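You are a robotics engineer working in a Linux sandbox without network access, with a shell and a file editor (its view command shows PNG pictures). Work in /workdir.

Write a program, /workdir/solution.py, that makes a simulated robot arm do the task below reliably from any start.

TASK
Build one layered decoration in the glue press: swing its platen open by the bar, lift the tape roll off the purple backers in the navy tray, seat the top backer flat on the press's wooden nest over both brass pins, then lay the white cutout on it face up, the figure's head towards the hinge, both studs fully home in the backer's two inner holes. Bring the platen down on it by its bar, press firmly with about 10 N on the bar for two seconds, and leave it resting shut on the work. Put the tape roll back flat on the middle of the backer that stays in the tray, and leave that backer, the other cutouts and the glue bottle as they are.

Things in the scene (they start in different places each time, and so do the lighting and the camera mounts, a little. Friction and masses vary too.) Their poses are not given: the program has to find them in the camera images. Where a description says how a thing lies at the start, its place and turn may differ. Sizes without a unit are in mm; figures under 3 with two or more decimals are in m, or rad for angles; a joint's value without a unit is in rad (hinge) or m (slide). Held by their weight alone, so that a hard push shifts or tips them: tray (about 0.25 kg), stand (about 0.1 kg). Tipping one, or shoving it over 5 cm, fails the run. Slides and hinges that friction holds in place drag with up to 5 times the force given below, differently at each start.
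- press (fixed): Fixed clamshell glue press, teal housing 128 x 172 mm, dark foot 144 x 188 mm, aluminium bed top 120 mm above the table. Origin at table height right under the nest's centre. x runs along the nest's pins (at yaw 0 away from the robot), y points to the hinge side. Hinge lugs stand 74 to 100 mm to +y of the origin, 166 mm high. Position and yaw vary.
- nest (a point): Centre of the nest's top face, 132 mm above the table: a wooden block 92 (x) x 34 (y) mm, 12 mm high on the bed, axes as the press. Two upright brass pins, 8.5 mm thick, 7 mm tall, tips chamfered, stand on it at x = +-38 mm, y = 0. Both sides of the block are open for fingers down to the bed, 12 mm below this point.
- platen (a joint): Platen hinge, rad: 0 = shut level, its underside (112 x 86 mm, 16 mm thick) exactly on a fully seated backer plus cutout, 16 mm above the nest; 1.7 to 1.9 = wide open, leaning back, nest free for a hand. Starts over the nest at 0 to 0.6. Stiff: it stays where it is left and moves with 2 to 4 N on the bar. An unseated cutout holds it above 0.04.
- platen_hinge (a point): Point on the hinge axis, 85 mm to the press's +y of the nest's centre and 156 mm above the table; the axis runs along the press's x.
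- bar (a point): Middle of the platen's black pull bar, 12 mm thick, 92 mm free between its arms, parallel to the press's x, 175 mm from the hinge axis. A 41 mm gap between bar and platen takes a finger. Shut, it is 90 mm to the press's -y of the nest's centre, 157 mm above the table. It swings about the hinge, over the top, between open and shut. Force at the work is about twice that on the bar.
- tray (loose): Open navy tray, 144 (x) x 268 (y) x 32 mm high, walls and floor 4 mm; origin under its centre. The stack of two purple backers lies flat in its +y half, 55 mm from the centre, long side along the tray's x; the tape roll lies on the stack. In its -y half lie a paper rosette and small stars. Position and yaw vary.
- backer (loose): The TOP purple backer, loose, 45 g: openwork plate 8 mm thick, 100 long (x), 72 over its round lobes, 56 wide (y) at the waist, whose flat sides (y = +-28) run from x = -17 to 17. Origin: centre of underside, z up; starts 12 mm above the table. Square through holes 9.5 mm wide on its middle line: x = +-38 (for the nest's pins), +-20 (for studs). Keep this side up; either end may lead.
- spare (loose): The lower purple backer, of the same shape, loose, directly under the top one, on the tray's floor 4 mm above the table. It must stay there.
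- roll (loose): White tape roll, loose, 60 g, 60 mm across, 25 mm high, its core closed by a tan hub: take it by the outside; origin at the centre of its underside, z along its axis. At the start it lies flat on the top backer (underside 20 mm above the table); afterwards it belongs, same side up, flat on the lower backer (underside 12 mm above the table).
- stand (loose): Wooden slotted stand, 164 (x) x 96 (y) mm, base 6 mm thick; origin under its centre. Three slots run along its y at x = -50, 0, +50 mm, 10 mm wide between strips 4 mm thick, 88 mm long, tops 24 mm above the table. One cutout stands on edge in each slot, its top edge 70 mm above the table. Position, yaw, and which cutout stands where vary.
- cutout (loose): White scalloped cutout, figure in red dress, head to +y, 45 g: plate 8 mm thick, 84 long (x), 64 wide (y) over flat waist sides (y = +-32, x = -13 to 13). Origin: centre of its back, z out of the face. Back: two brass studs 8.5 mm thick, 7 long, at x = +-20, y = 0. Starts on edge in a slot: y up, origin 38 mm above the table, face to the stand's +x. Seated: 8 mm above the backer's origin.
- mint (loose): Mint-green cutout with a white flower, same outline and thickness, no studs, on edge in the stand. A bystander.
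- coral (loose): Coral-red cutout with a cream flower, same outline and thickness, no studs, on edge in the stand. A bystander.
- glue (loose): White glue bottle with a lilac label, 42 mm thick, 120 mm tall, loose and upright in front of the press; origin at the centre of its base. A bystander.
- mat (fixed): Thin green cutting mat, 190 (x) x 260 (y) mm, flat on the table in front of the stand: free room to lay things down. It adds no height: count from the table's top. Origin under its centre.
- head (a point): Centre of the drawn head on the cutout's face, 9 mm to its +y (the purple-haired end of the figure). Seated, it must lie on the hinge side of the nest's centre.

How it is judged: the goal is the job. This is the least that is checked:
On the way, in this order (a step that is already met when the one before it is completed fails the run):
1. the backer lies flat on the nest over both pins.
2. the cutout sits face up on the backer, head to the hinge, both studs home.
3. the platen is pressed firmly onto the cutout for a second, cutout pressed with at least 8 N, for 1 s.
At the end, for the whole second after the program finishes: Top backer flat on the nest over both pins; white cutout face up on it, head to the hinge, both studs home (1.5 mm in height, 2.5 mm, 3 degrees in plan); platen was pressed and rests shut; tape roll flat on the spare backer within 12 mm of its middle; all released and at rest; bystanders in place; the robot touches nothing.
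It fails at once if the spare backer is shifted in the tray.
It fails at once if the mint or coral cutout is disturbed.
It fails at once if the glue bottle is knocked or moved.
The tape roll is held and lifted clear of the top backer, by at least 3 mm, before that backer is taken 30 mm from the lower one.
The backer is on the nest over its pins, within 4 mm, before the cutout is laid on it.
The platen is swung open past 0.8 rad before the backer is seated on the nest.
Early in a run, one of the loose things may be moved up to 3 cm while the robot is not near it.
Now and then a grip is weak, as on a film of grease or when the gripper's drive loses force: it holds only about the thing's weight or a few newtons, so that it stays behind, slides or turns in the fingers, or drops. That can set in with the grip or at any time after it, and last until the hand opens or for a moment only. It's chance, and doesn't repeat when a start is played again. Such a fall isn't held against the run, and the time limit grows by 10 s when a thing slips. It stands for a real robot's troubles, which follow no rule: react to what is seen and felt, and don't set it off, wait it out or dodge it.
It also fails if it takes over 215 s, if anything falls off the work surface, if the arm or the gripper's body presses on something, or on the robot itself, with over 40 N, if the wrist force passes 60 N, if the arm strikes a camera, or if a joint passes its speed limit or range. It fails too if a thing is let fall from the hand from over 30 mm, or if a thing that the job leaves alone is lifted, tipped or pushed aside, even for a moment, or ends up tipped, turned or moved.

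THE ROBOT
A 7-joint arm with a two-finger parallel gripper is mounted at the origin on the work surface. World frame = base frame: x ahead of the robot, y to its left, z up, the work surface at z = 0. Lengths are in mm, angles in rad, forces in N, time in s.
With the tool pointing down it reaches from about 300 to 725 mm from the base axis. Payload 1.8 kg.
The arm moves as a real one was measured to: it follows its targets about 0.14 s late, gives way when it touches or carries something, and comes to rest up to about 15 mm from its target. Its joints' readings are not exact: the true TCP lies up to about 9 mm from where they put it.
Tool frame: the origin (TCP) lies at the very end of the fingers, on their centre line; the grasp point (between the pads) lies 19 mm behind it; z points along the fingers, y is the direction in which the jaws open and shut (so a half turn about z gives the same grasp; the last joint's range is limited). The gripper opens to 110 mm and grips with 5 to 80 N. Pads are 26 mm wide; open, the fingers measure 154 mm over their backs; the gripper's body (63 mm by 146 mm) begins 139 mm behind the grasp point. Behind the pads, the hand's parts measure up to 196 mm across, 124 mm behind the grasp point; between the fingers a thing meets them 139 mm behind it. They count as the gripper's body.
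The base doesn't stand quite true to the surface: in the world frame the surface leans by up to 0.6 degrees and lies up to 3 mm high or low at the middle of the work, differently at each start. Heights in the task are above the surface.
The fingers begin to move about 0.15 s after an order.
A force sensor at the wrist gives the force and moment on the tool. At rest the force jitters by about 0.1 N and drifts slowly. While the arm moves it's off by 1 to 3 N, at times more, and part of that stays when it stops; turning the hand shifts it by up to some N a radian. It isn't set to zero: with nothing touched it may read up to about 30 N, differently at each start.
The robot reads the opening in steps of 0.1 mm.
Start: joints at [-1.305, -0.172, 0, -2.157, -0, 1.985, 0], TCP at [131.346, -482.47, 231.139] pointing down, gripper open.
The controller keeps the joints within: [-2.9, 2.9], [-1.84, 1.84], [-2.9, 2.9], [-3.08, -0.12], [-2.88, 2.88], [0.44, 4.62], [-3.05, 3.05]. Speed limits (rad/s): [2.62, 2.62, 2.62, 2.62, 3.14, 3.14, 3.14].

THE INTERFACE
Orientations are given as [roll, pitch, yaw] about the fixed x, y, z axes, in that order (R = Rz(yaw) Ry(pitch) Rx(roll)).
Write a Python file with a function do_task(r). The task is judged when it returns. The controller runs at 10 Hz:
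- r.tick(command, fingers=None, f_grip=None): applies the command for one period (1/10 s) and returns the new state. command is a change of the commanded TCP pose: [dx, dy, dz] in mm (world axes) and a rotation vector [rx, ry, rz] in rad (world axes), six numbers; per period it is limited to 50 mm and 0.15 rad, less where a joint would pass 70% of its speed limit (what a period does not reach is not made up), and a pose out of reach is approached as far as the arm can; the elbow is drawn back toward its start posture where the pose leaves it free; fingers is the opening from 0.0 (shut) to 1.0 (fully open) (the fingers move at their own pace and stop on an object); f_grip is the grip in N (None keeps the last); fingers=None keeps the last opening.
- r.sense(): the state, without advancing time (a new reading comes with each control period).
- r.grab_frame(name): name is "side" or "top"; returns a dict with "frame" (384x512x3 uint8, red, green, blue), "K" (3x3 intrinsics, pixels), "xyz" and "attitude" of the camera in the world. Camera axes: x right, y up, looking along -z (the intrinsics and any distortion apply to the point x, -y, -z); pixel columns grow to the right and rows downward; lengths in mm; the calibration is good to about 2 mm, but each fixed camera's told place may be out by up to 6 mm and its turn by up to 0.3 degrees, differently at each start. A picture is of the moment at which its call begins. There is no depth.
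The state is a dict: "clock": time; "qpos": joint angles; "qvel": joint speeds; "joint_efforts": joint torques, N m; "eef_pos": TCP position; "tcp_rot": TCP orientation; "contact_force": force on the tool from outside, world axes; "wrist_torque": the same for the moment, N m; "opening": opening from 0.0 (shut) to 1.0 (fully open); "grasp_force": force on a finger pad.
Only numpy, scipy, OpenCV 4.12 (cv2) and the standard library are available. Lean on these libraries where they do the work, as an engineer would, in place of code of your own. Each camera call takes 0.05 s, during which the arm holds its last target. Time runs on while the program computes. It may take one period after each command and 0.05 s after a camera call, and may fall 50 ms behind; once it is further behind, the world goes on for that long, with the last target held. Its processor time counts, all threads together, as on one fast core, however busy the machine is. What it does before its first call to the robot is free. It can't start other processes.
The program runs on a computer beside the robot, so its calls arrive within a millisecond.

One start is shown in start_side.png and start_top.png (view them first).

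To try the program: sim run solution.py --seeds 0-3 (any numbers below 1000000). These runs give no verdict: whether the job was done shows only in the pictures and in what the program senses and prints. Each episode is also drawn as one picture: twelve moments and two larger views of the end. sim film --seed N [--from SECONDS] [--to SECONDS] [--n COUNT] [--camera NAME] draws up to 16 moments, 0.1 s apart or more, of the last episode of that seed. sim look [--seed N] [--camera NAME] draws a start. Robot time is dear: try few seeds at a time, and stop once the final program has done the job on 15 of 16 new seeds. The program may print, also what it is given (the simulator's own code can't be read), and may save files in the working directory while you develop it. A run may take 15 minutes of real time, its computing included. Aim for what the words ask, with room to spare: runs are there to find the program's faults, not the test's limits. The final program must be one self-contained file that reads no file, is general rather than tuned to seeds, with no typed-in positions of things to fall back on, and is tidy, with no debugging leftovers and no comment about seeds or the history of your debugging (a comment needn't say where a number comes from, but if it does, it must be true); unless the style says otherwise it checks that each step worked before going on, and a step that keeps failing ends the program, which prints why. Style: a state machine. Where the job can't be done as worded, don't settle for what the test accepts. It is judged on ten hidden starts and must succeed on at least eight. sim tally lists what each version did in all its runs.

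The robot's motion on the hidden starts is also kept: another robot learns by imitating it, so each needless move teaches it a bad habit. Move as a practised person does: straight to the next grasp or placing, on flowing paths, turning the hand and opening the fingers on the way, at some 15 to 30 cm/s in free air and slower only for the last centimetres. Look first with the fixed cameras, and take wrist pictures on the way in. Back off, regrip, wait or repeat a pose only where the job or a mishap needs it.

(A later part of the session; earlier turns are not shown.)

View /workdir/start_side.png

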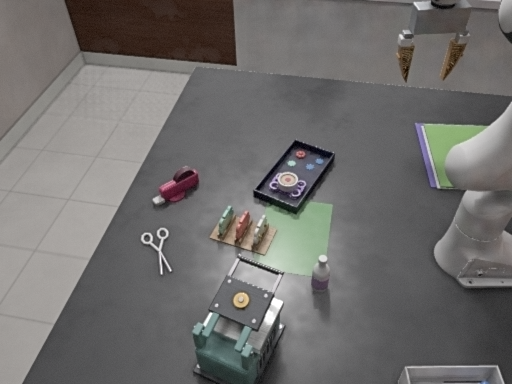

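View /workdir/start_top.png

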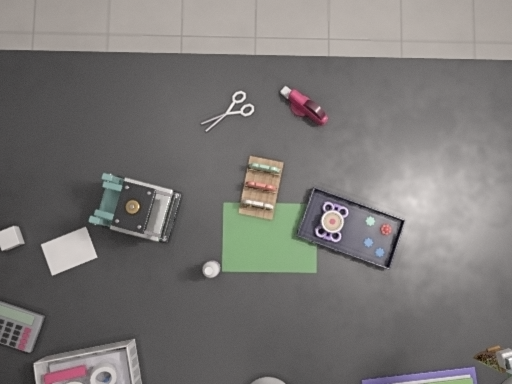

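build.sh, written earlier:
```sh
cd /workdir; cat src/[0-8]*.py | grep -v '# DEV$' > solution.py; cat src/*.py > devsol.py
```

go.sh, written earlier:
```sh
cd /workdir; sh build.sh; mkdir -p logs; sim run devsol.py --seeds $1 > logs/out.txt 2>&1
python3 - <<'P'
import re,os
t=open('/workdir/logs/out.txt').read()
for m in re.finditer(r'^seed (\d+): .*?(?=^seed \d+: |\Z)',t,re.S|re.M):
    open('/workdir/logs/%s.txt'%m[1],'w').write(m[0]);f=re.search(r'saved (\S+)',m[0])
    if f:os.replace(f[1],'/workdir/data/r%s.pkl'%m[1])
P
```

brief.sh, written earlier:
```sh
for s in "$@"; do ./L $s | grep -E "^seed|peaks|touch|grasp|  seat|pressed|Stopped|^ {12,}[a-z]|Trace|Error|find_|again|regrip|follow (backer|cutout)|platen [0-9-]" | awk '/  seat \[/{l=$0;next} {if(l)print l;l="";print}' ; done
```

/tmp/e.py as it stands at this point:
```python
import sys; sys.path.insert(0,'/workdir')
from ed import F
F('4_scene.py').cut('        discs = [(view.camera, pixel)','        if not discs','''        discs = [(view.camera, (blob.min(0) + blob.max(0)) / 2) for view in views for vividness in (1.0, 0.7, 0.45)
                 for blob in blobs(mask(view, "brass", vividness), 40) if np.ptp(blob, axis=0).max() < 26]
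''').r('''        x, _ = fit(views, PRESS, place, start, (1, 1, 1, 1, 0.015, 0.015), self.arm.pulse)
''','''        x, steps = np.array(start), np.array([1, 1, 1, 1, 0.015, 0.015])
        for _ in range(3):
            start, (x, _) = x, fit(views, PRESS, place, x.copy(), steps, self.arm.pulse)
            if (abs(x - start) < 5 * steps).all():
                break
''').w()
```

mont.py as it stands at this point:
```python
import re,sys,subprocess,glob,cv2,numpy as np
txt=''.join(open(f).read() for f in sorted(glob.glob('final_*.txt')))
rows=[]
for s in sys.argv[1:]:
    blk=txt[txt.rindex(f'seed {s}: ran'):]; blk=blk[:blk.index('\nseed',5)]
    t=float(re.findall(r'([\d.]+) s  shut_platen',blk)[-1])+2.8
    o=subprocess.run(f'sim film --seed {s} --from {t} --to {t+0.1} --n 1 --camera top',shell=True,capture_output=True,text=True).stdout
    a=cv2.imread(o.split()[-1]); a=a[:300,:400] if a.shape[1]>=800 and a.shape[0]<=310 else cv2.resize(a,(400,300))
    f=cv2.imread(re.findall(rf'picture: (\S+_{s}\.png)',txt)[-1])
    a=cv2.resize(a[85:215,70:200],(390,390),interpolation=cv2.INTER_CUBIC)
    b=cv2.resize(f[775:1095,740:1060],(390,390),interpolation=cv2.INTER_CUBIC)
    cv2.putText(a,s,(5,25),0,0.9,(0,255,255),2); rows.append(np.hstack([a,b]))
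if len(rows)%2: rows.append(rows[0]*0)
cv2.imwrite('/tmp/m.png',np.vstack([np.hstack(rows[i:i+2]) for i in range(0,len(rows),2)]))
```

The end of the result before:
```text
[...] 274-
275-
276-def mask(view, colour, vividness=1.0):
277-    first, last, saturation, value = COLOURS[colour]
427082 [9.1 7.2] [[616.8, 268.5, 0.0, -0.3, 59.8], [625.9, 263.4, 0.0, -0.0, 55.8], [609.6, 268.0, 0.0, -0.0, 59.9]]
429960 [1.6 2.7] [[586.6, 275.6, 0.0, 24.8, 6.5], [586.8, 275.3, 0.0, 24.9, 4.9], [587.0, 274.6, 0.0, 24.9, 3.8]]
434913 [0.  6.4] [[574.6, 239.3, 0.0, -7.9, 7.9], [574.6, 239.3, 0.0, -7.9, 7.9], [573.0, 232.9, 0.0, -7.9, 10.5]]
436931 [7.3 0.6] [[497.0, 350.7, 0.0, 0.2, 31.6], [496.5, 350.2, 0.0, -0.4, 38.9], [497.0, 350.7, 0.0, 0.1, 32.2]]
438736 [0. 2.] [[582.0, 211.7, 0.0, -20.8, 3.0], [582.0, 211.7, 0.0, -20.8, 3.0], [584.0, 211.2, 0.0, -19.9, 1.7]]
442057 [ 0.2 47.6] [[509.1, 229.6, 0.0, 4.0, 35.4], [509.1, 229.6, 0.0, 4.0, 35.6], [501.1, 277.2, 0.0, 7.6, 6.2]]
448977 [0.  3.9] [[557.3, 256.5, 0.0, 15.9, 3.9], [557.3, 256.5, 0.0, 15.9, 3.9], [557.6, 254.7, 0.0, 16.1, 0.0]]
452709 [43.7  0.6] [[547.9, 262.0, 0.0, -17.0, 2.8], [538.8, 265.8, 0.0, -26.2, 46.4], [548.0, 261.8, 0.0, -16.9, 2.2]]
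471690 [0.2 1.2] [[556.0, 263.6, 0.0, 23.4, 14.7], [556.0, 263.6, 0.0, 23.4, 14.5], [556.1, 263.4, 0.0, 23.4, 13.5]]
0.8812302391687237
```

```bash
cd /workdir && sed -i 's/place, x.copy(), steps/place, x, steps/' src/4_scene.py && cat src/9_dev.py go.sh brief.sh; ./L 17 | grep -n "swing\|open_platen\|clench\|shut_platen" | head -50
```

```text


import pickle, time, traceback
np.set_printoptions(suppress=True, linewidth=200)
class Dev:
    def __init__(s): s.log=[];s.views=[];s.shows=[]
    def tick(s,a): s.log.append(dict(a.state,cpu=time.process_time(),pose=a.pose,ref=a.reference(a.time),push=a.push.copy(),I=a.integral.copy(),sent=a.sent))
    def view(s,v,sc): s.views.append(dict(name=v.name,rgb=v.rgb,K=v.camera.K,cam=v.camera.pose,told=sc.known.told[v.name],state=sc.arm.state,tcp=sc.known.tcp(sc.arm.q),x=sc.known.x.copy(),poses={k:sc.known.pose(k) for k in sc.known.poses},screens=v.screens,platen=sc.platen))
    def show(s,ov,place,x):
        for o in ov:s.shows.append((o,place(x,o.view),s.log[-1]['clock'] if s.log else 0))
Dev.miss=lambda s,t:MISS.pop(t,(0,0,0))
MISS={}
DROP=[]
SHIFT=[]
pass #CFG
DEV=Dev()
_do=do_task
class Rob:
    def __init__(s,r):s.r=r;s.n=0;s.last=None;s.k=0
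    def __getattr__(s,n):return getattr(s.r,n)
    def tick(s,c,fingers=None,f_grip=None):
        import sys
        fr=sys._getframe();st=None
        while fr:
            if fr.f_code.co_name=='run' and 'state' in fr.f_locals:st=fr.f_locals['state'];job=fr.f_locals['self']
            fr=fr.f_back
        s.k=s.k+1 if st==s.last else 0;s.last=st
        if DROP and DROP[0][:2]==(st,s.k):s.n=DROP.pop(0)[2];s.op=s.r.sense()['opening']+.06;print('INJECT',st,s.k)
        if SHIFT and SHIFT[0][:2]==(st,s.k):
            _,_,names,d=SHIFT.pop(0);print('INJECT shift',names)
            for n in names:job.known.x[job.known.THINGS[n]]+=d
        if s.n:s.n-=1;fingers=s.op
        return s.r.tick(c,fingers=fingers,f_grip=f_grip)
def do_task(r):
    try:_do(Rob(r))
    except Exception: print(traceback.format_exc())
    finally:
        sh=[(t,o.view.rgb[o.low[1]:o.high[1],o.low[0]:o.high[0]],o.labels(p)) for o,p,t in DEV.shows]
        name='/workdir/data/run_%d.pkl'%round(DEV.views[0]['told'][1][0,3]*1000);print('saved',name)
        pickle.dump((DEV.log,DEV.views,sh),open(name,'wb'))
cd /workdir; sh build.sh; mkdir -p logs; sim run devsol.py --seeds $1 > logs/out.txt 2>&1
python3 - <<'P'
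import re,os
t=open('/workdir/logs/out.txt').read()
for m in re.finditer(r'^seed (\d+): .*?(?=^seed \d+: |\Z)',t,re.S|re.M):
    open('/workdir/logs/%s.txt'%m[1],'w').write(m[0]);f=re.search(r'saved (\S+)',m[0])
    if f:os.replace(f[1],'/workdir/data/r%s.pkl'%m[1])
P
for s in "$@"; do ./L $s | grep -E "^seed|peaks|touch|  seat|pressed|Stopped|^ {12,}[a-z]|Trace|Error|find_|again|regrip|follow cutout side|seated\? c|held|clipped|search|INJECT|platen [0-9-]" | awk '/  seat \[/{l=$0;next} {if(l)print l;l="";print}' ; done
22:      0.0 s  open_platen
25:    clench 8.4 45.0
26:      swing [ 0.35  0.02  3.   -0.68  0.06  8.43]
27:      swing [0.35 0.22 2.98 2.54 0.66 8.43]
28:      swing [ 0.35  0.05  3.02  5.58 -0.57  8.43]
29:      swing [ 0.35  0.36  3.33  7.75 -1.35  8.43]
30:      swing [ 0.36  0.65  4.    8.45 -0.97  8.43]
31:      swing [0.39 0.59 4.98 9.52 0.18 8.43]
32:      swing [0.43 0.36 6.29 9.61 0.8  8.43]
33:      swing [ 0.49  0.12  7.83 10.06  0.84  8.43]
34:      swing [ 0.58  0.21  9.33 10.4   0.97  8.43]
35:      swing [ 0.67  0.52 10.54 10.72  1.04  8.43]
36:      swing [ 0.78  1.3  11.2   9.91  2.61  8.43]
37:      swing [ 0.89  0.74 11.21  8.71 -1.9   8.43]
38:      swing [ 1.    0.97 10.66  7.48  0.82  8.43]
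39:      swing [1.1  1.03 9.8  7.31 0.18 8.43]
40:      swing [1.19 1.67 8.89 9.11 2.24 8.43]
41:      swing [1.27 2.09 8.13 8.81 1.48 8.43]
42:      swing [1.34 2.55 7.64 9.27 1.58 8.43]
43:      swing [1.42 2.94 7.43 8.91 1.39 8.43]
44:      swing [1.49 3.48 7.37 9.91 1.89 8.43]
45:      swing [1.58 4.13 7.38 8.07 2.33 8.43]
46:      swing [1.65 4.7  7.46 8.14 2.05 8.43]
47:      swing [1.72 5.24 7.58 7.92 1.95 8.43]
48:      swing [ 1.78  4.94  7.65  7.02 -1.12  8.43]
49:      swing [1.82 4.99 7.62 6.55 0.17 8.43]
50:      swing [1.85 5.08 7.45 7.57 0.35 8.43]
51:      swing [1.87 5.16 7.19 6.23 0.31 8.43]
52:      swing [1.87 5.33 6.91 7.02 0.67 8.43]
66:    clench 57.3 25.0
90:    clench 53.1 35.0
113:    clench 6.6 25.0
122:    clench 61.0 35.0
132:     39.5 s  shut_platen
139:    clench 8.4 45.0
140:      swing [ 1.87  0.1   8.81  0.56 -0.34  8.43]
141:      swing [1.87 0.08 8.76 6.83 0.08 8.43]
142:      swing [1.86 0.12 8.57 7.32 0.66 8.43]
143:      swing [ 1.84  0.2   8.31  7.43 -1.09  8.43]
144:      swing [1.82 0.2  8.05 8.13 0.02 8.43]
145:      swing [ 1.78  0.52  7.93  8.76 -1.08  8.43]
146:      swing [ 1.73  0.94  7.96  9.23 -1.4   8.43]
147:      swing [ 1.67  1.32  8.08  9.42 -1.26  8.43]
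148:      swing [1.59 0.98 8.25 8.18 1.13 8.43]
149:      swing [1.5  0.93 8.39 8.4  0.17 8.43]
150:      swing [1.41 0.59 8.45 8.14 1.32 8.43]
151:      swing [1.32 0.41 8.4  7.28 1.25 8.31]
152:      swing [1.23 0.42 8.26 7.9  0.4  8.31]
153:      swing [1.14 0.84 8.07 6.58 2.01 8.31]
154:      swing [1.06 0.92 7.84 6.7  0.26 8.31]
```

```bash
cd /workdir && sed -i "s/^.*#CFG/DROP=[('open_platen',66,6),('shut_platen',47,6)] #CFG/; s/\['opening'\]+.06/['opening']+.2/" src/9_dev.py && sh go.sh 29; sh brief.sh 29; ./L 29 | grep -v "  swing\|  seat\|  press " | head -60; sim tally | tail -2
```

```text
seed 29: ran (69.21 s, 1.36 s of it while the program computed)
  peaks (forces smoothed over 0.04 s; joint_speed as a share of its limit): {'wrist_N': 13.54, 'joint_speed': 0.54}
    platen 0.119 [((0.96), (1.0)), ((0.95), (1.0))]
    INJECT open_platen 66
             the bar does not follow the hand
      7.5 s  find_bar
    platen 1.582 [((0.94), (1.0)), ((0.87), (0.17))]
    touch [ 507. -238.   22.] 6.6 1.0
    platen 1.861 [((0.95), (1.0)), ((0.92), (1.0))]
    touch [395.3 -94.4   3.4] 3.2 2.2
     25.0 s  seat_backer
    held [1.5 2. ] 0.79 0.44
    touch [572.4 272.8 138.9] 5.5 0.1
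      seat [ 1.008 -4.752 -1.528 -0.    -0.002 -0.026] [-4.3  3.7  6.1]
    seated? backer [-0.2  1.6  0. ] -0.016
    seated? backer [-0.7  0.2  0. ] -0.014
      clipped 1.04
      clipped 1.01
    touch [501.1 -56.   38.3] 2.8 0.9
    follow cutout side [ 2.75 -4.73  0.    0.    0.   -0.01] 0.87 0.69
     42.2 s  seat_cutout
    held [-2.8 -2.1] 0.9 0.43
    touch [577.1 269.3 136.3] 3.8 0.8
      seat [0.788 0.205 1.49  0.001 0.    0.   ] [-4.4  3.8  5.6]
    follow cutout side [-0.34  0.53  0.    0.    0.   -0.01] 0.93 0.85
    seated? cutout [-0.3  0.5  0. ] -0.012
    seated? cutout [-1.  -0.6  0. ] -0.002
    INJECT shut_platen 47
             the bar does not follow the hand
     51.7 s  find_bar
    platen 0.648 [((0.96), (1.0)), ((0.94), (1.0))]
             pressed with 12.0 N, the hinge's drag being 6.3 N
    platen 0.007 [((0.96), (1.0)), ((0.95), (1.0))]
    touch [ 503.6 -235.8   15.8] 3.3 1.3
    The decoration is pressed and the roll is back.
seed 29 drawn, picture: /workdir/pics/film_124_29.png
seed 29: ran (69.21 s, 1.36 s of it while the program computed)
  peaks (forces smoothed over 0.04 s; joint_speed as a share of its limit): {'wrist_N': 13.54, 'joint_speed': 0.54}
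  printed:
      0.0 s  survey
    platen 0.119 [((0.96), (1.0)), ((0.95), (1.0))]
      update [0. 0.] [14.53 12.37]
      update [-3.07  1.62] [2.7 2.4]
    stack 0.3338422179222107
    roll [('top', ([ 505.6, -236.6,   20. ]), (-0.071)), ('side', ([ 503.9, -240.4,   20. ]), (-0.071))]
      update [0. 0.] [11.25 11.18]
      update [-0.77  0.75] [0.94 1.07]
    backer [('top', ([ 502.9, -235.6,   12. ]), (-0.16)), ('side', ([ 502.1, -238.6,   12. ]), (-0.146))]
      update [ 0.06 -0.18] [11.07 11.  ]
      update [0.11 0.05] [0.67 0.72]
    stand misfit 18
    redness [-18.  11.  60.] 0.93
    stand [('top', ([683.2,  -5. ,   0. ]), (-0.111))]
      update [ 0.03 -0.05] [11.01 10.89]
    mat misfit 20
    glue [427. 122.] 5147.4663
      0.0 s  open_platen
    hand [526. 123. 207.] [ 5.7 -2.8] 0.95 1.0
      update [-2.65 -1.31] [1.56 1.85]
    clench 8.4 45.0
    INJECT open_platen 66
             the bar does not follow the hand
      7.5 s  find_bar
    platen 1.582 [((0.94), (1.0)), ((0.87), (0.17))]
      9.3 s  open_platen
    hand [584. 306. 367.] [-1.8  0.8] 0.95 1.0
      update [1.07 0.51] [0.71 0.75]
    clench 8.4 45.0
     14.0 s  lift_roll
    stack 0.3383454978466034
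    roll [('top', ([ 508.4, -237.3,   20. ]), (-0.071))]
      update [0. 0.] [11.22 11.14]
    backer [('top', ([ 505.7, -236. ,   12. ]), (-0.16))]
      update [0. 0.] [11.05 10.97]
    hand [ 513. -202.  142.] [-2.  -3.9] 0.85 1.0
      update [ 0.74 -1.47] [0.58 0.6 ]
    follow roll side [ 2.58 -0.44  0.    0.    0.   -0.51] 0.82 1.0
    roll [('side', ([ 508.9, -238. ,   20. ]), (-0.577))]
      update [0.02 0.27] [0.61 0.64]
    touch [ 507. -238.   22.] 6.6 1.0
      update [2.01] [2.4]
    clench 57.2 25.0
    grasp [-0.03  0.13  4.16]
     19.5 s  park_roll
      lay [264.19  25.08   0.7  488.98 -44.63   0.  ]
      park 32.0 29.0
    platen 1.861 [((0.95), (1.0)), ((0.92), (1.0))]
      update [-0.37  0.24] [0.35 0.61]
      update [-0.74 -0.22] [0.68 0.65]
    hinge [-1.76 -2.44] 0.05
    glue [427. 126.] 4123.5273
    follow stand [-0.339 -3.519  0.     0.     0.    -0.005] 0.9 1.0
    stand [('side', ([683.4,  -8. ,   0. ]), (-0.116))]
      update [-0.48  1.  ] [0.64 0.67]
    touch [395.3 -94.4   3.4] 3.2 2.2
     22.1 s  pick_backer
version 22, devsol.py: 1 runs, on seeds 29; peak wrist force 14 N, highest fall 1 mm, largest shift of a thing to be left alone 1 mm
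The program as it stands hasn't run.
```

```bash
cd /workdir && sed -i "s/^.*#CFG/pass #CFG/" src/9_dev.py && sh build.sh && md5sum solution.py && cat > short.sh <<'EOF'
sim run solution.py --seeds $1 > final_$1.txt 2>&1
awk '/^ +[0-9.]+ s  /{printf "%s:%s ",$3,$1;next} /printed:|drawn/{next} {print}' final_$1.txt
EOF
sh short.sh 32-35; sh short.sh 36-39
```

```text
5fe41f3daa7fca0a9b08a0175b5fb64a  solution.py
seed 32: ran (56.23 s, 0.58 s of it while the program computed)
  peaks (forces smoothed over 0.04 s; joint_speed as a share of its limit): {'wrist_N': 11.76, 'joint_speed': 0.53}
survey:0.0 open_platen:0.0 lift_roll:8.4 park_roll:13.7 pick_backer:16.2 seat_backer:19.5 draw_cutout:24.2 lay_cutout:27.7 seat_cutout:34.4 shut_platen:38.8 press:45.2              pressed with 11.3 N, the hinge's drag being 4.9 N
fetch_roll:48.0 return_roll:51.6     The decoration is pressed and the roll is back.
seed 33: ran (57.77 s, 0.72 s of it while the program computed)
  peaks (forces smoothed over 0.04 s; joint_speed as a share of its limit): {'wrist_N': 14.4, 'joint_speed': 0.53}
survey:0.0 open_platen:0.0 lift_roll:8.9 park_roll:14.4 pick_backer:17.0 seat_backer:20.8 draw_cutout:25.6 lay_cutout:29.5 seat_cutout:35.5 shut_platen:39.9 press:46.4              pressed with 13.7 N, the hinge's drag being 6.8 N
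fetch_roll:49.2 return_roll:52.9     The decoration is pressed and the roll is back.
seed 34: ran (56.67 s, 0.62 s of it while the program computed)
  peaks (forces smoothed over 0.04 s; joint_speed as a share of its limit): {'wrist_N': 13.2, 'joint_speed': 0.52}
survey:0.0 open_platen:0.0 lift_roll:8.6 park_roll:14.4 pick_backer:17.0 seat_backer:19.7 draw_cutout:24.5 lay_cutout:28.3 seat_cutout:35.2 shut_platen:39.6 press:45.8              pressed with 12.3 N, the hinge's drag being 4.9 N
fetch_roll:48.5 return_roll:51.9     The decoration is pressed and the roll is back.
seed 35: ran (58.91 s, 0.66 s of it while the program computed)
  peaks (forces smoothed over 0.04 s; joint_speed as a share of its limit): {'wrist_N': 13.34, 'joint_speed': 0.53}
survey:0.0 open_platen:0.0 lift_roll:8.8 park_roll:14.8 pick_backer:17.6 seat_backer:21.0 draw_cutout:26.3 lay_cutout:30.2 seat_cutout:36.6 shut_platen:41.1 press:47.4              pressed with 12.9 N, the hinge's drag being 7.1 N
fetch_roll:50.6 return_roll:54.2     The decoration is pressed and the roll is back.
4 run
seed 36: ran (56.34 s, 0.59 s of it while the program computed)
  peaks (forces smoothed over 0.04 s; joint_speed as a share of its limit): {'wrist_N': 12.31, 'joint_speed': 0.55}
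survey:0.0 open_platen:0.0 lift_roll:8.6 park_roll:14.0 pick_backer:16.6 seat_backer:19.6 draw_cutout:24.3 lay_cutout:27.9 seat_cutout:33.9 shut_platen:38.4 press:44.8              pressed with 10.8 N, the hinge's drag being 5.2 N
fetch_roll:47.5 return_roll:51.4     The decoration is pressed and the roll is back.
seed 37: ran (56.78 s, 0.62 s of it while the program computed)
  peaks (forces smoothed over 0.04 s; joint_speed as a share of its limit): {'wrist_N': 12.59, 'joint_speed': 0.58}
survey:0.0 open_platen:0.0 lift_roll:8.7 park_roll:14.4 pick_backer:16.9 seat_backer:19.7 draw_cutout:24.8 lay_cutout:28.3 seat_cutout:34.8 shut_platen:39.4 press:45.7              pressed with 11.3 N, the hinge's drag being 5.8 N
fetch_roll:48.4 return_roll:52.0     The decoration is pressed and the roll is back.
seed 38: ran (56.38 s, 0.73 s of it while the program computed)
  peaks (forces smoothed over 0.04 s; joint_speed as a share of its limit): {'wrist_N': 13.14, 'joint_speed': 0.61}
survey:0.0 open_platen:0.0 lift_roll:9.0 park_roll:14.7 pick_backer:17.3 seat_backer:20.8 draw_cutout:25.7 lay_cutout:29.0 seat_cutout:34.6 shut_platen:39.0 press:45.3              pressed with 12.6 N, the hinge's drag being 6.9 N
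fetch_roll:48.2 return_roll:51.6     The decoration is pressed and the roll is back.
seed 39: ran (55.46 s, 0.51 s of it while the program computed)
  peaks (forces smoothed over 0.04 s; joint_speed as a share of its limit): {'wrist_N': 11.27, 'joint_speed': 0.52}
survey:0.0 open_platen:0.0 lift_roll:8.4 park_roll:13.9 pick_backer:16.4 seat_backer:19.1 draw_cutout:23.7 lay_cutout:27.6 seat_cutout:34.0 shut_platen:38.3 press:44.5              pressed with 10.8 N, the hinge's drag being 4.9 N
fetch_roll:47.2 return_roll:50.7     The decoration is pressed and the roll is back.
4 run
```

```bash
cd /workdir && sh short.sh 40-43; sh short.sh 44-47; sim tally | tail -2
```

```text
seed 40: ran (57.65 s, 0.5 s of it while the program computed)
  peaks (forces smoothed over 0.04 s; joint_speed as a share of its limit): {'wrist_N': 13.55, 'joint_speed': 0.58}
survey:0.0 open_platen:0.0 lift_roll:8.8 park_roll:14.4 pick_backer:16.9 seat_backer:19.7 draw_cutout:24.4 lay_cutout:29.1 seat_cutout:35.4 shut_platen:39.9 press:46.4              pressed with 12.8 N, the hinge's drag being 6.8 N
fetch_roll:49.2 return_roll:52.9     The decoration is pressed and the roll is back.
seed 41: ran (63.02 s, 0.82 s of it while the program computed)
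  peaks (forces smoothed over 0.04 s; joint_speed as a share of its limit): {'wrist_N': 13.04, 'joint_speed': 0.49}
survey:0.0 open_platen:0.0 lift_roll:9.2 park_roll:14.8              the roll slipped out of the fingers
find_roll:15.3 park_roll:20.8 pick_backer:23.2 seat_backer:25.9 draw_cutout:31.0 lay_cutout:34.3 seat_cutout:40.6 shut_platen:45.0 press:51.4              pressed with 12.6 N, the hinge's drag being 7.4 N
fetch_roll:54.3 return_roll:58.2     The decoration is pressed and the roll is back.
seed 42: ran (56.09 s, 0.44 s of it while the program computed)
  peaks (forces smoothed over 0.04 s; joint_speed as a share of its limit): {'wrist_N': 11.1, 'joint_speed': 0.63}
survey:0.0 open_platen:0.0 lift_roll:8.9 park_roll:14.2 pick_backer:16.7 seat_backer:19.4 draw_cutout:24.1 lay_cutout:27.7 seat_cutout:34.0 shut_platen:38.5 press:44.9              pressed with 9.8 N, the hinge's drag being 3.8 N
fetch_roll:47.6 return_roll:51.3     The decoration is pressed and the roll is back.
seed 43: ran (54.34 s, 3.84 s of it while the program computed)
  peaks (forces smoothed over 0.04 s; joint_speed as a share of its limit): {'wrist_N': 12.68, 'joint_speed': 0.34}
survey:0.0 open_platen:0.0 lift_roll:9.3 park_roll:14.8 pick_backer:17.3 seat_backer:21.2              the backer slipped out of the fingers
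find_backer:23.3 pick_backer:26.2              the jaws did not close on the backer
find_backer:30.6 pick_backer:33.4              the jaws did not close on the backer
find_backer:37.8 pick_backer:40.6              the jaws did not close on the backer
find_backer:45.3 pick_backer:48.1     Stopped in pick_backer: the jaws did not close on the backer.
4 run
seed 44: ran (56.18 s, 0.53 s of it while the program computed)
  peaks (forces smoothed over 0.04 s; joint_speed as a share of its limit): {'wrist_N': 13.83, 'joint_speed': 0.51}
survey:0.0 open_platen:0.0 lift_roll:8.5 park_roll:14.0 pick_backer:16.5 seat_backer:19.2 draw_cutout:24.2 lay_cutout:27.5 seat_cutout:34.3 shut_platen:38.8 press:45.0              pressed with 12.0 N, the hinge's drag being 6.7 N
fetch_roll:47.7 return_roll:51.4     The decoration is pressed and the roll is back.
seed 45: ran (83.49 s, 0.84 s of it while the program computed)
  peaks (forces smoothed over 0.04 s; joint_speed as a share of its limit): {'wrist_N': 14.43, 'joint_speed': 0.46}
survey:0.0 open_platen:0.0 lift_roll:8.3 park_roll:13.8 pick_backer:16.2 seat_backer:20.2 draw_cutout:25.1 lay_cutout:29.6 seat_cutout:36.1              the cutout does not go home
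regrip:49.2 find_cutout:52.5 pick_cutout:52.5              the jaws did not close on the cutout
find_cutout:55.2 pick_cutout:57.5 seat_cutout:61.2 shut_platen:65.9 press:72.2              pressed with 11.3 N, the hinge's drag being 5.4 N
fetch_roll:75.0 return_roll:78.7     The decoration is pressed and the roll is back.
seed 46: ran (58.26 s, 0.71 s of it while the program computed)
  peaks (forces smoothed over 0.04 s; joint_speed as a share of its limit): {'wrist_N': 11.18, 'joint_speed': 0.53}
survey:0.0 open_platen:0.0 lift_roll:8.9 park_roll:14.6 pick_backer:17.4 seat_backer:20.3 draw_cutout:25.5 lay_cutout:28.7 seat_cutout:35.5 shut_platen:40.0 press:46.5              pressed with 10.4 N, the hinge's drag being 5.1 N
fetch_roll:49.6 return_roll:53.4     The decoration is pressed and the roll is back.
seed 47: ran (56.87 s, 0.52 s of it while the program computed)
  peaks (forces smoothed over 0.04 s; joint_speed as a share of its limit): {'wrist_N': 13.07, 'joint_speed': 0.59}
survey:0.0 open_platen:0.0 lift_roll:8.9 park_roll:14.6 pick_backer:17.2 seat_backer:19.9 draw_cutout:24.9 lay_cutout:28.7 seat_cutout:34.8 shut_platen:39.2 press:45.6              pressed with 12.5 N, the hinge's drag being 6.6 N
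fetch_roll:48.5 return_roll:52.2     The decoration is pressed and the roll is back.
4 run
version 22, devsol.py: 1 runs, on seeds 29; peak wrist force 14 N, highest fall 1 mm, largest shift of a thing to be left alone 1 mm
version 23, solution.py as it stands: 16 runs, on seeds 32-47; peak wrist force 14 N, highest fall 80 mm, largest shift of a thing to be left alone 1 mm
```

```bash
cd /workdir && sed -i 's/a=a\[:300,:400\] if.*$/a=cv2.resize(a[:450,:600],(400,300),interpolation=cv2.INTER_AREA) if 0 else a/; s/a\[85:215,70:200\]/a[135:305,105:275]/' mont.py && python3 mont.py 32 33 34 35 36 37 38 39 && cp /tmp/m.png /tmp/m1.png && python3 mont.py 40 41 42 44 45 46 47; grep picture final_40-43.txt; sim film --seed 43 --from 21.4 --to 30 --n 16 --camera side
```

View /tmp/m1.png

View /tmp/m.png

```text
seed 40 drawn, picture: /workdir/pics/film_136_40.png
seed 41 drawn, picture: /workdir/pics/film_136_41.png
seed 42 drawn, picture: /workdir/pics/film_136_42.png
seed 43 drawn, picture: /workdir/pics/film_136_43.png
picture: /workdir/pics/part_28_43.png
```

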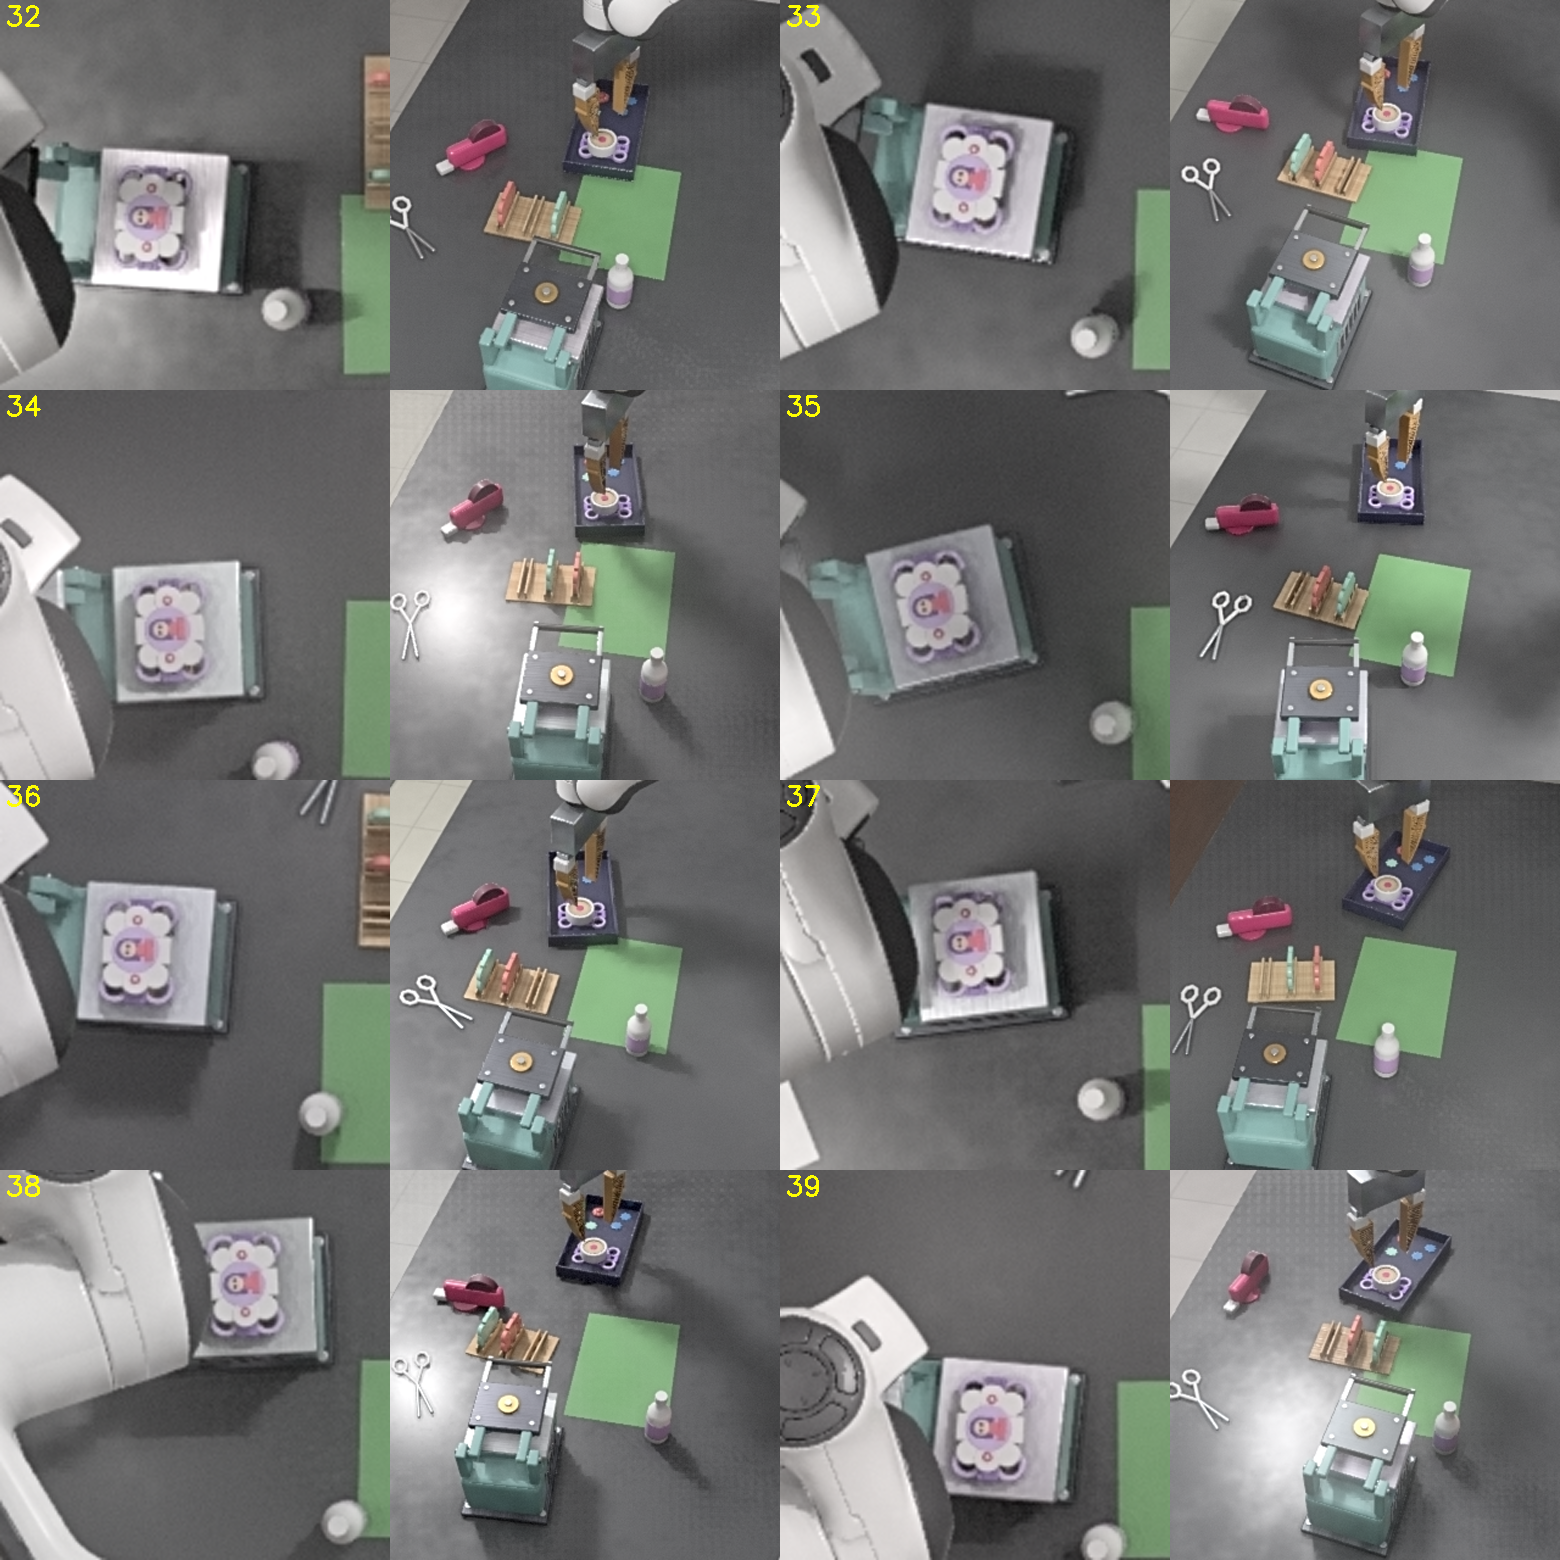

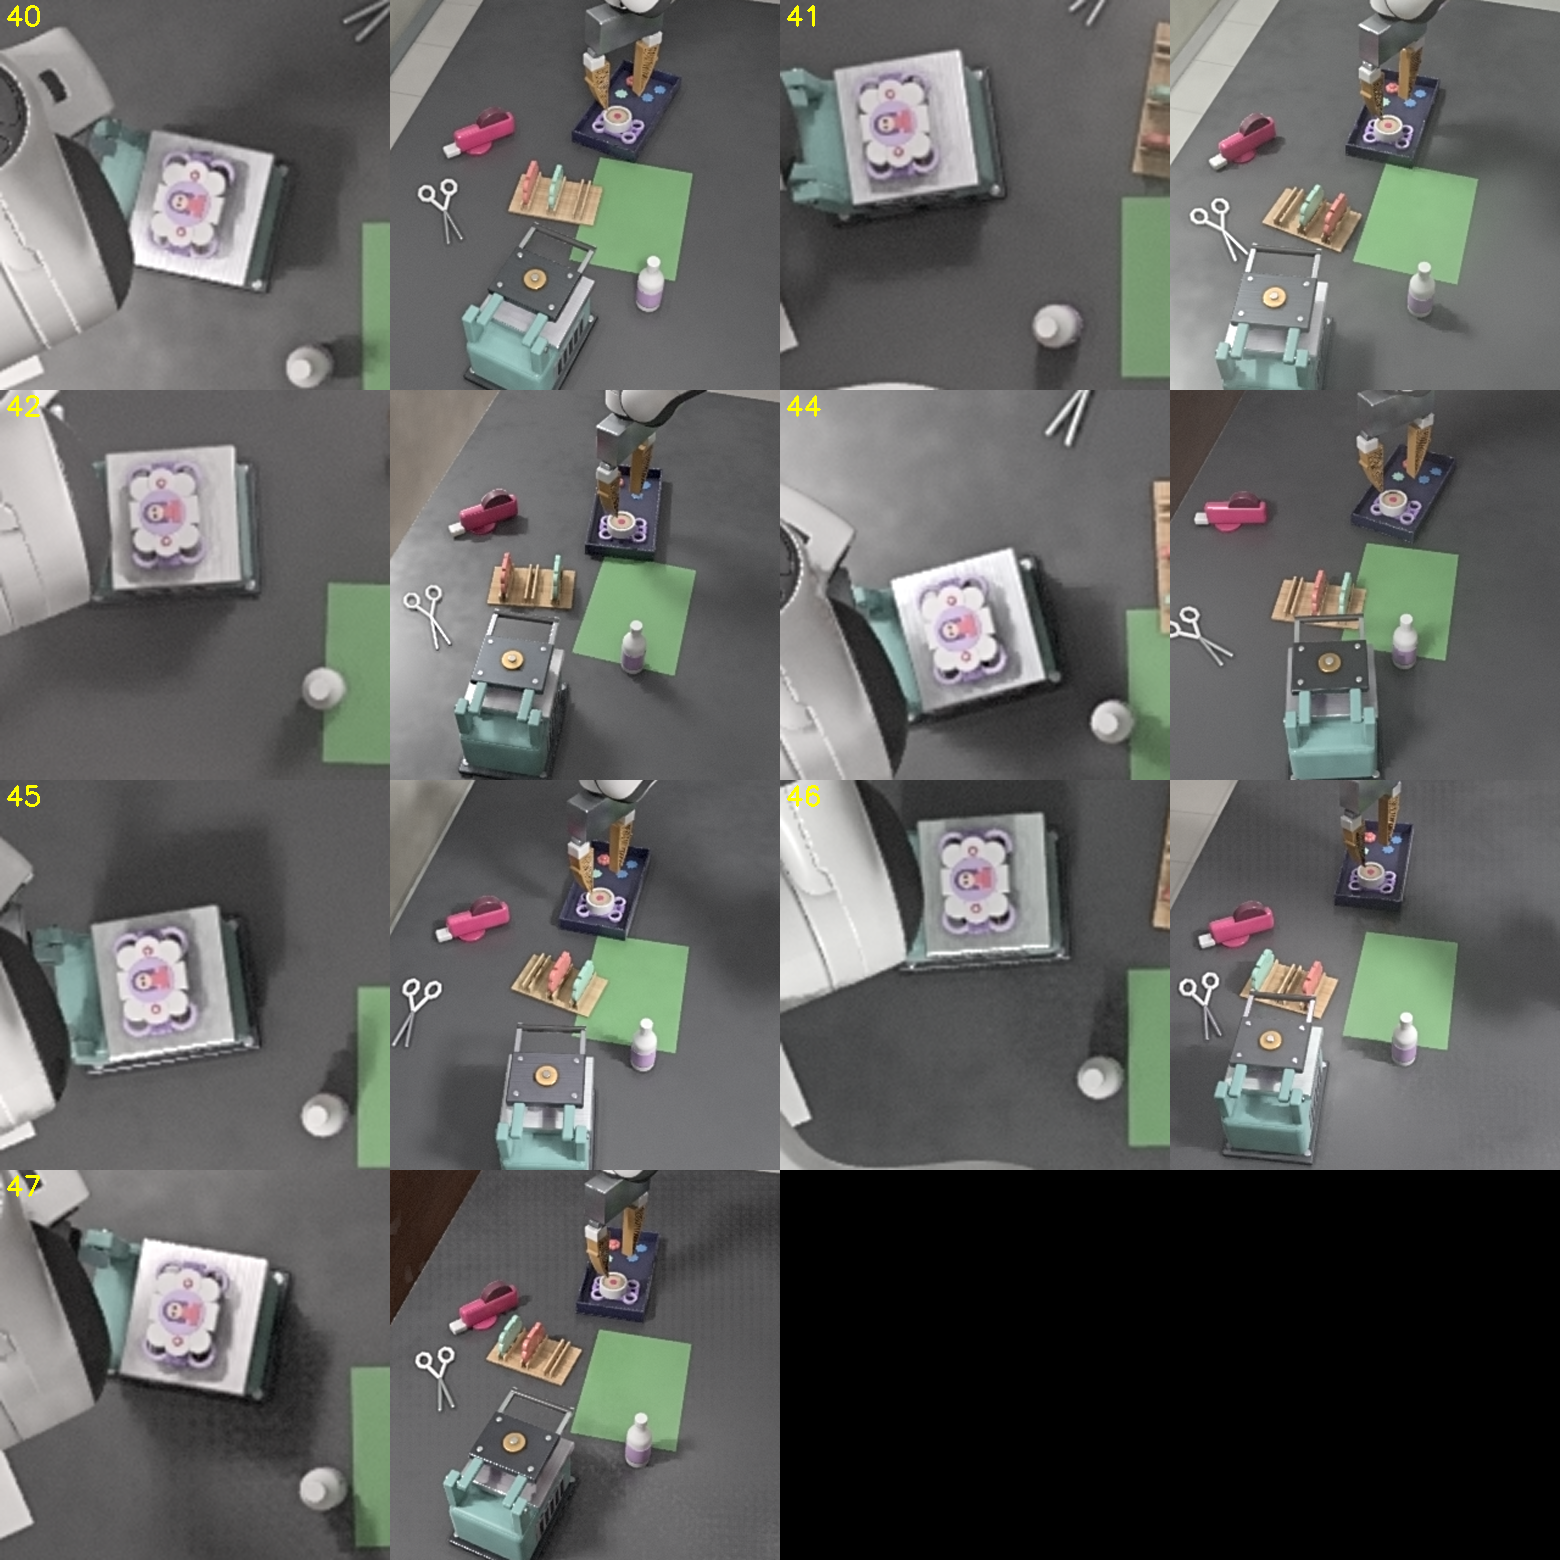

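View /workdir/pics/part_28_43.png

View /workdir/pics/film_136_43.png

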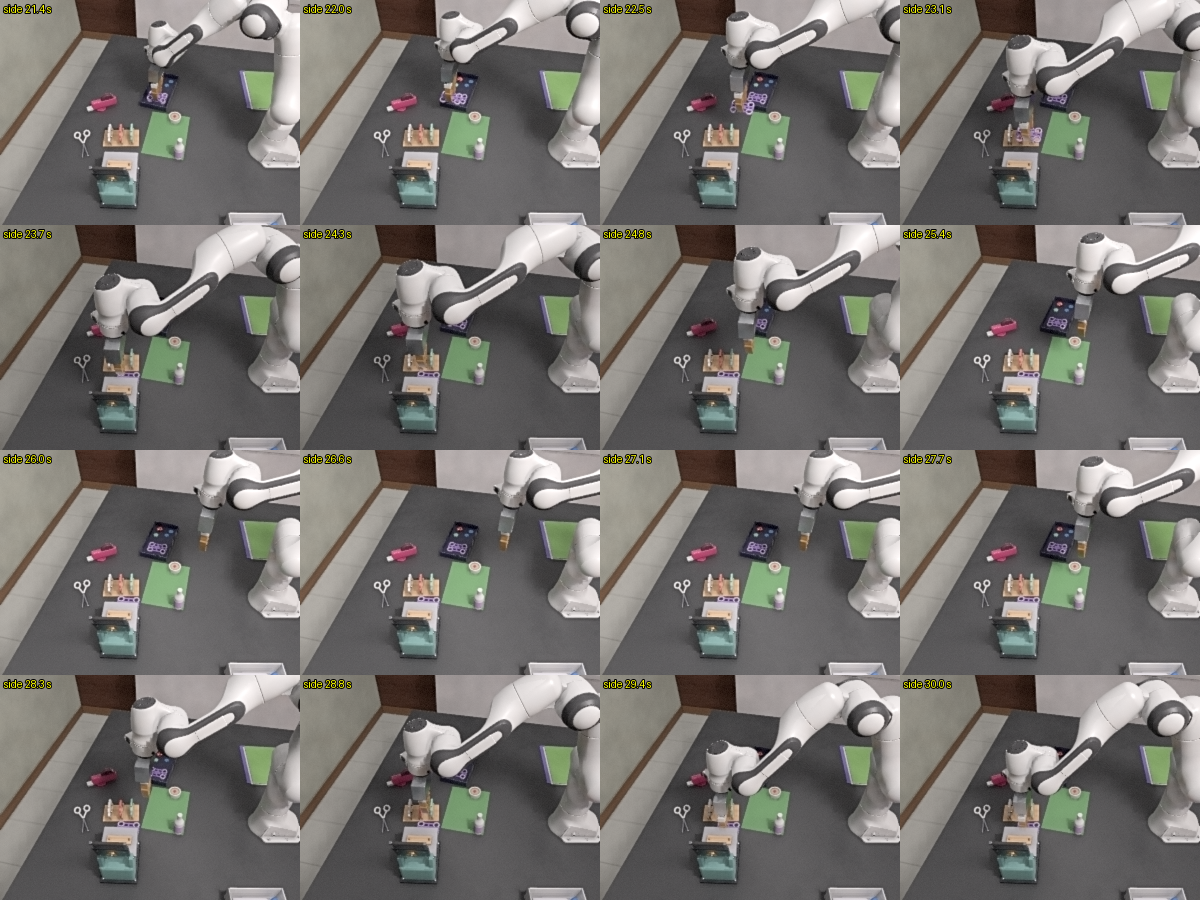

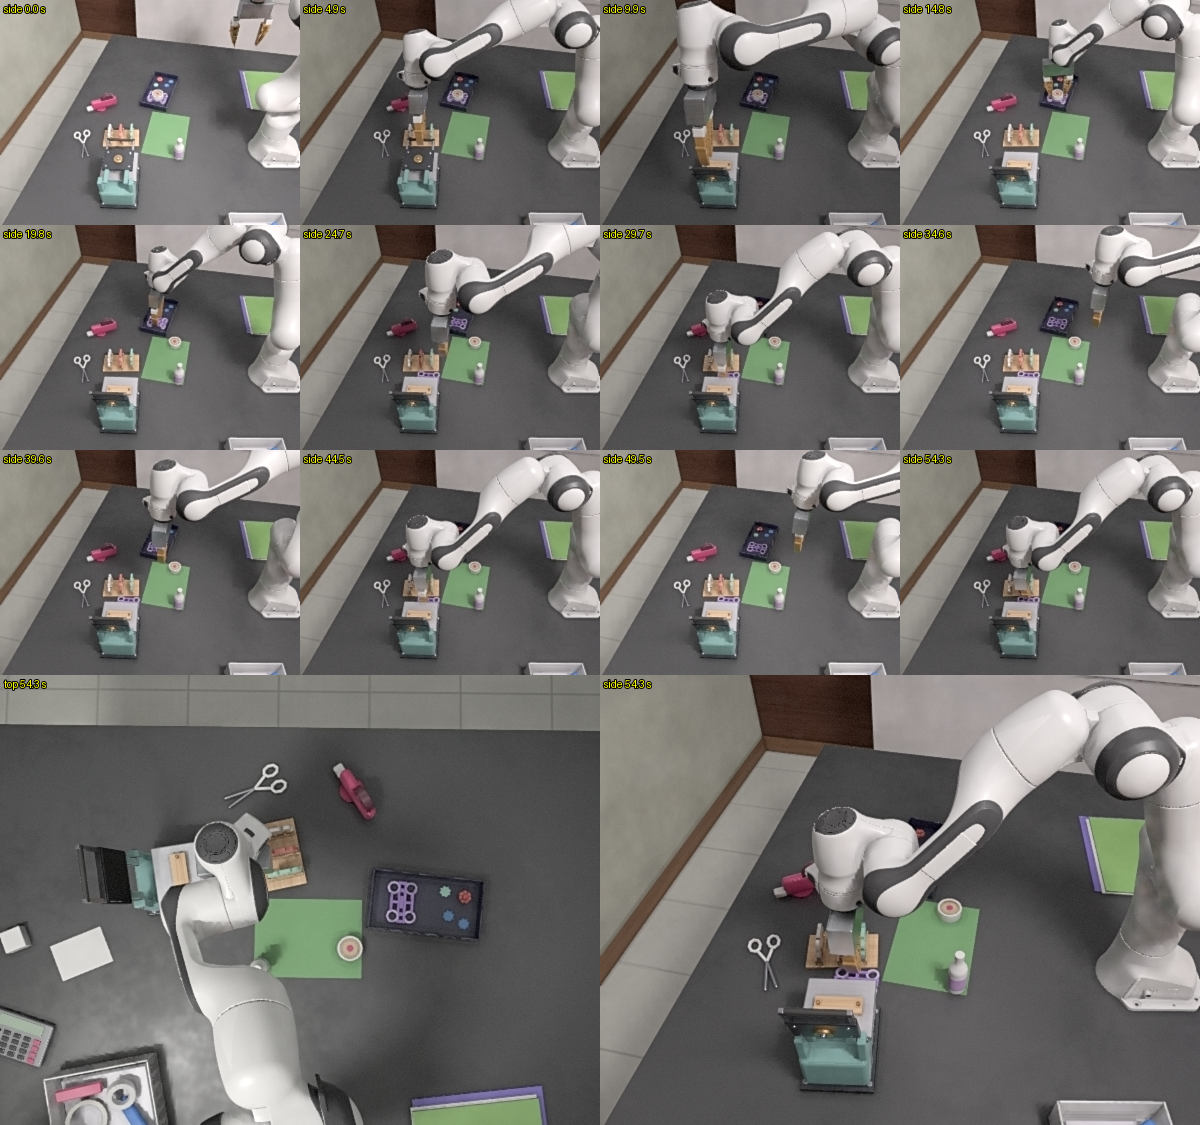

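```bash
cd /workdir && md5sum solution.py && grep -nE "open\(|pickle|seed|DEV|^import|^from" solution.py; sim tally | tail -1
```

```text
5fe41f3daa7fca0a9b08a0175b5fb64a  solution.py
7:import time
8:from collections import Counter
9:from functools import partial
11:import cv2
12:import numpy as np
13:from scipy.optimize import least_squares
14:from scipy.spatial.transform import Rotation
version 23, solution.py as it stands: 16 runs, on seeds 32-47; peak wrist force 14 N, highest fall 80 mm, largest shift of a thing to be left alone 1 mm
```

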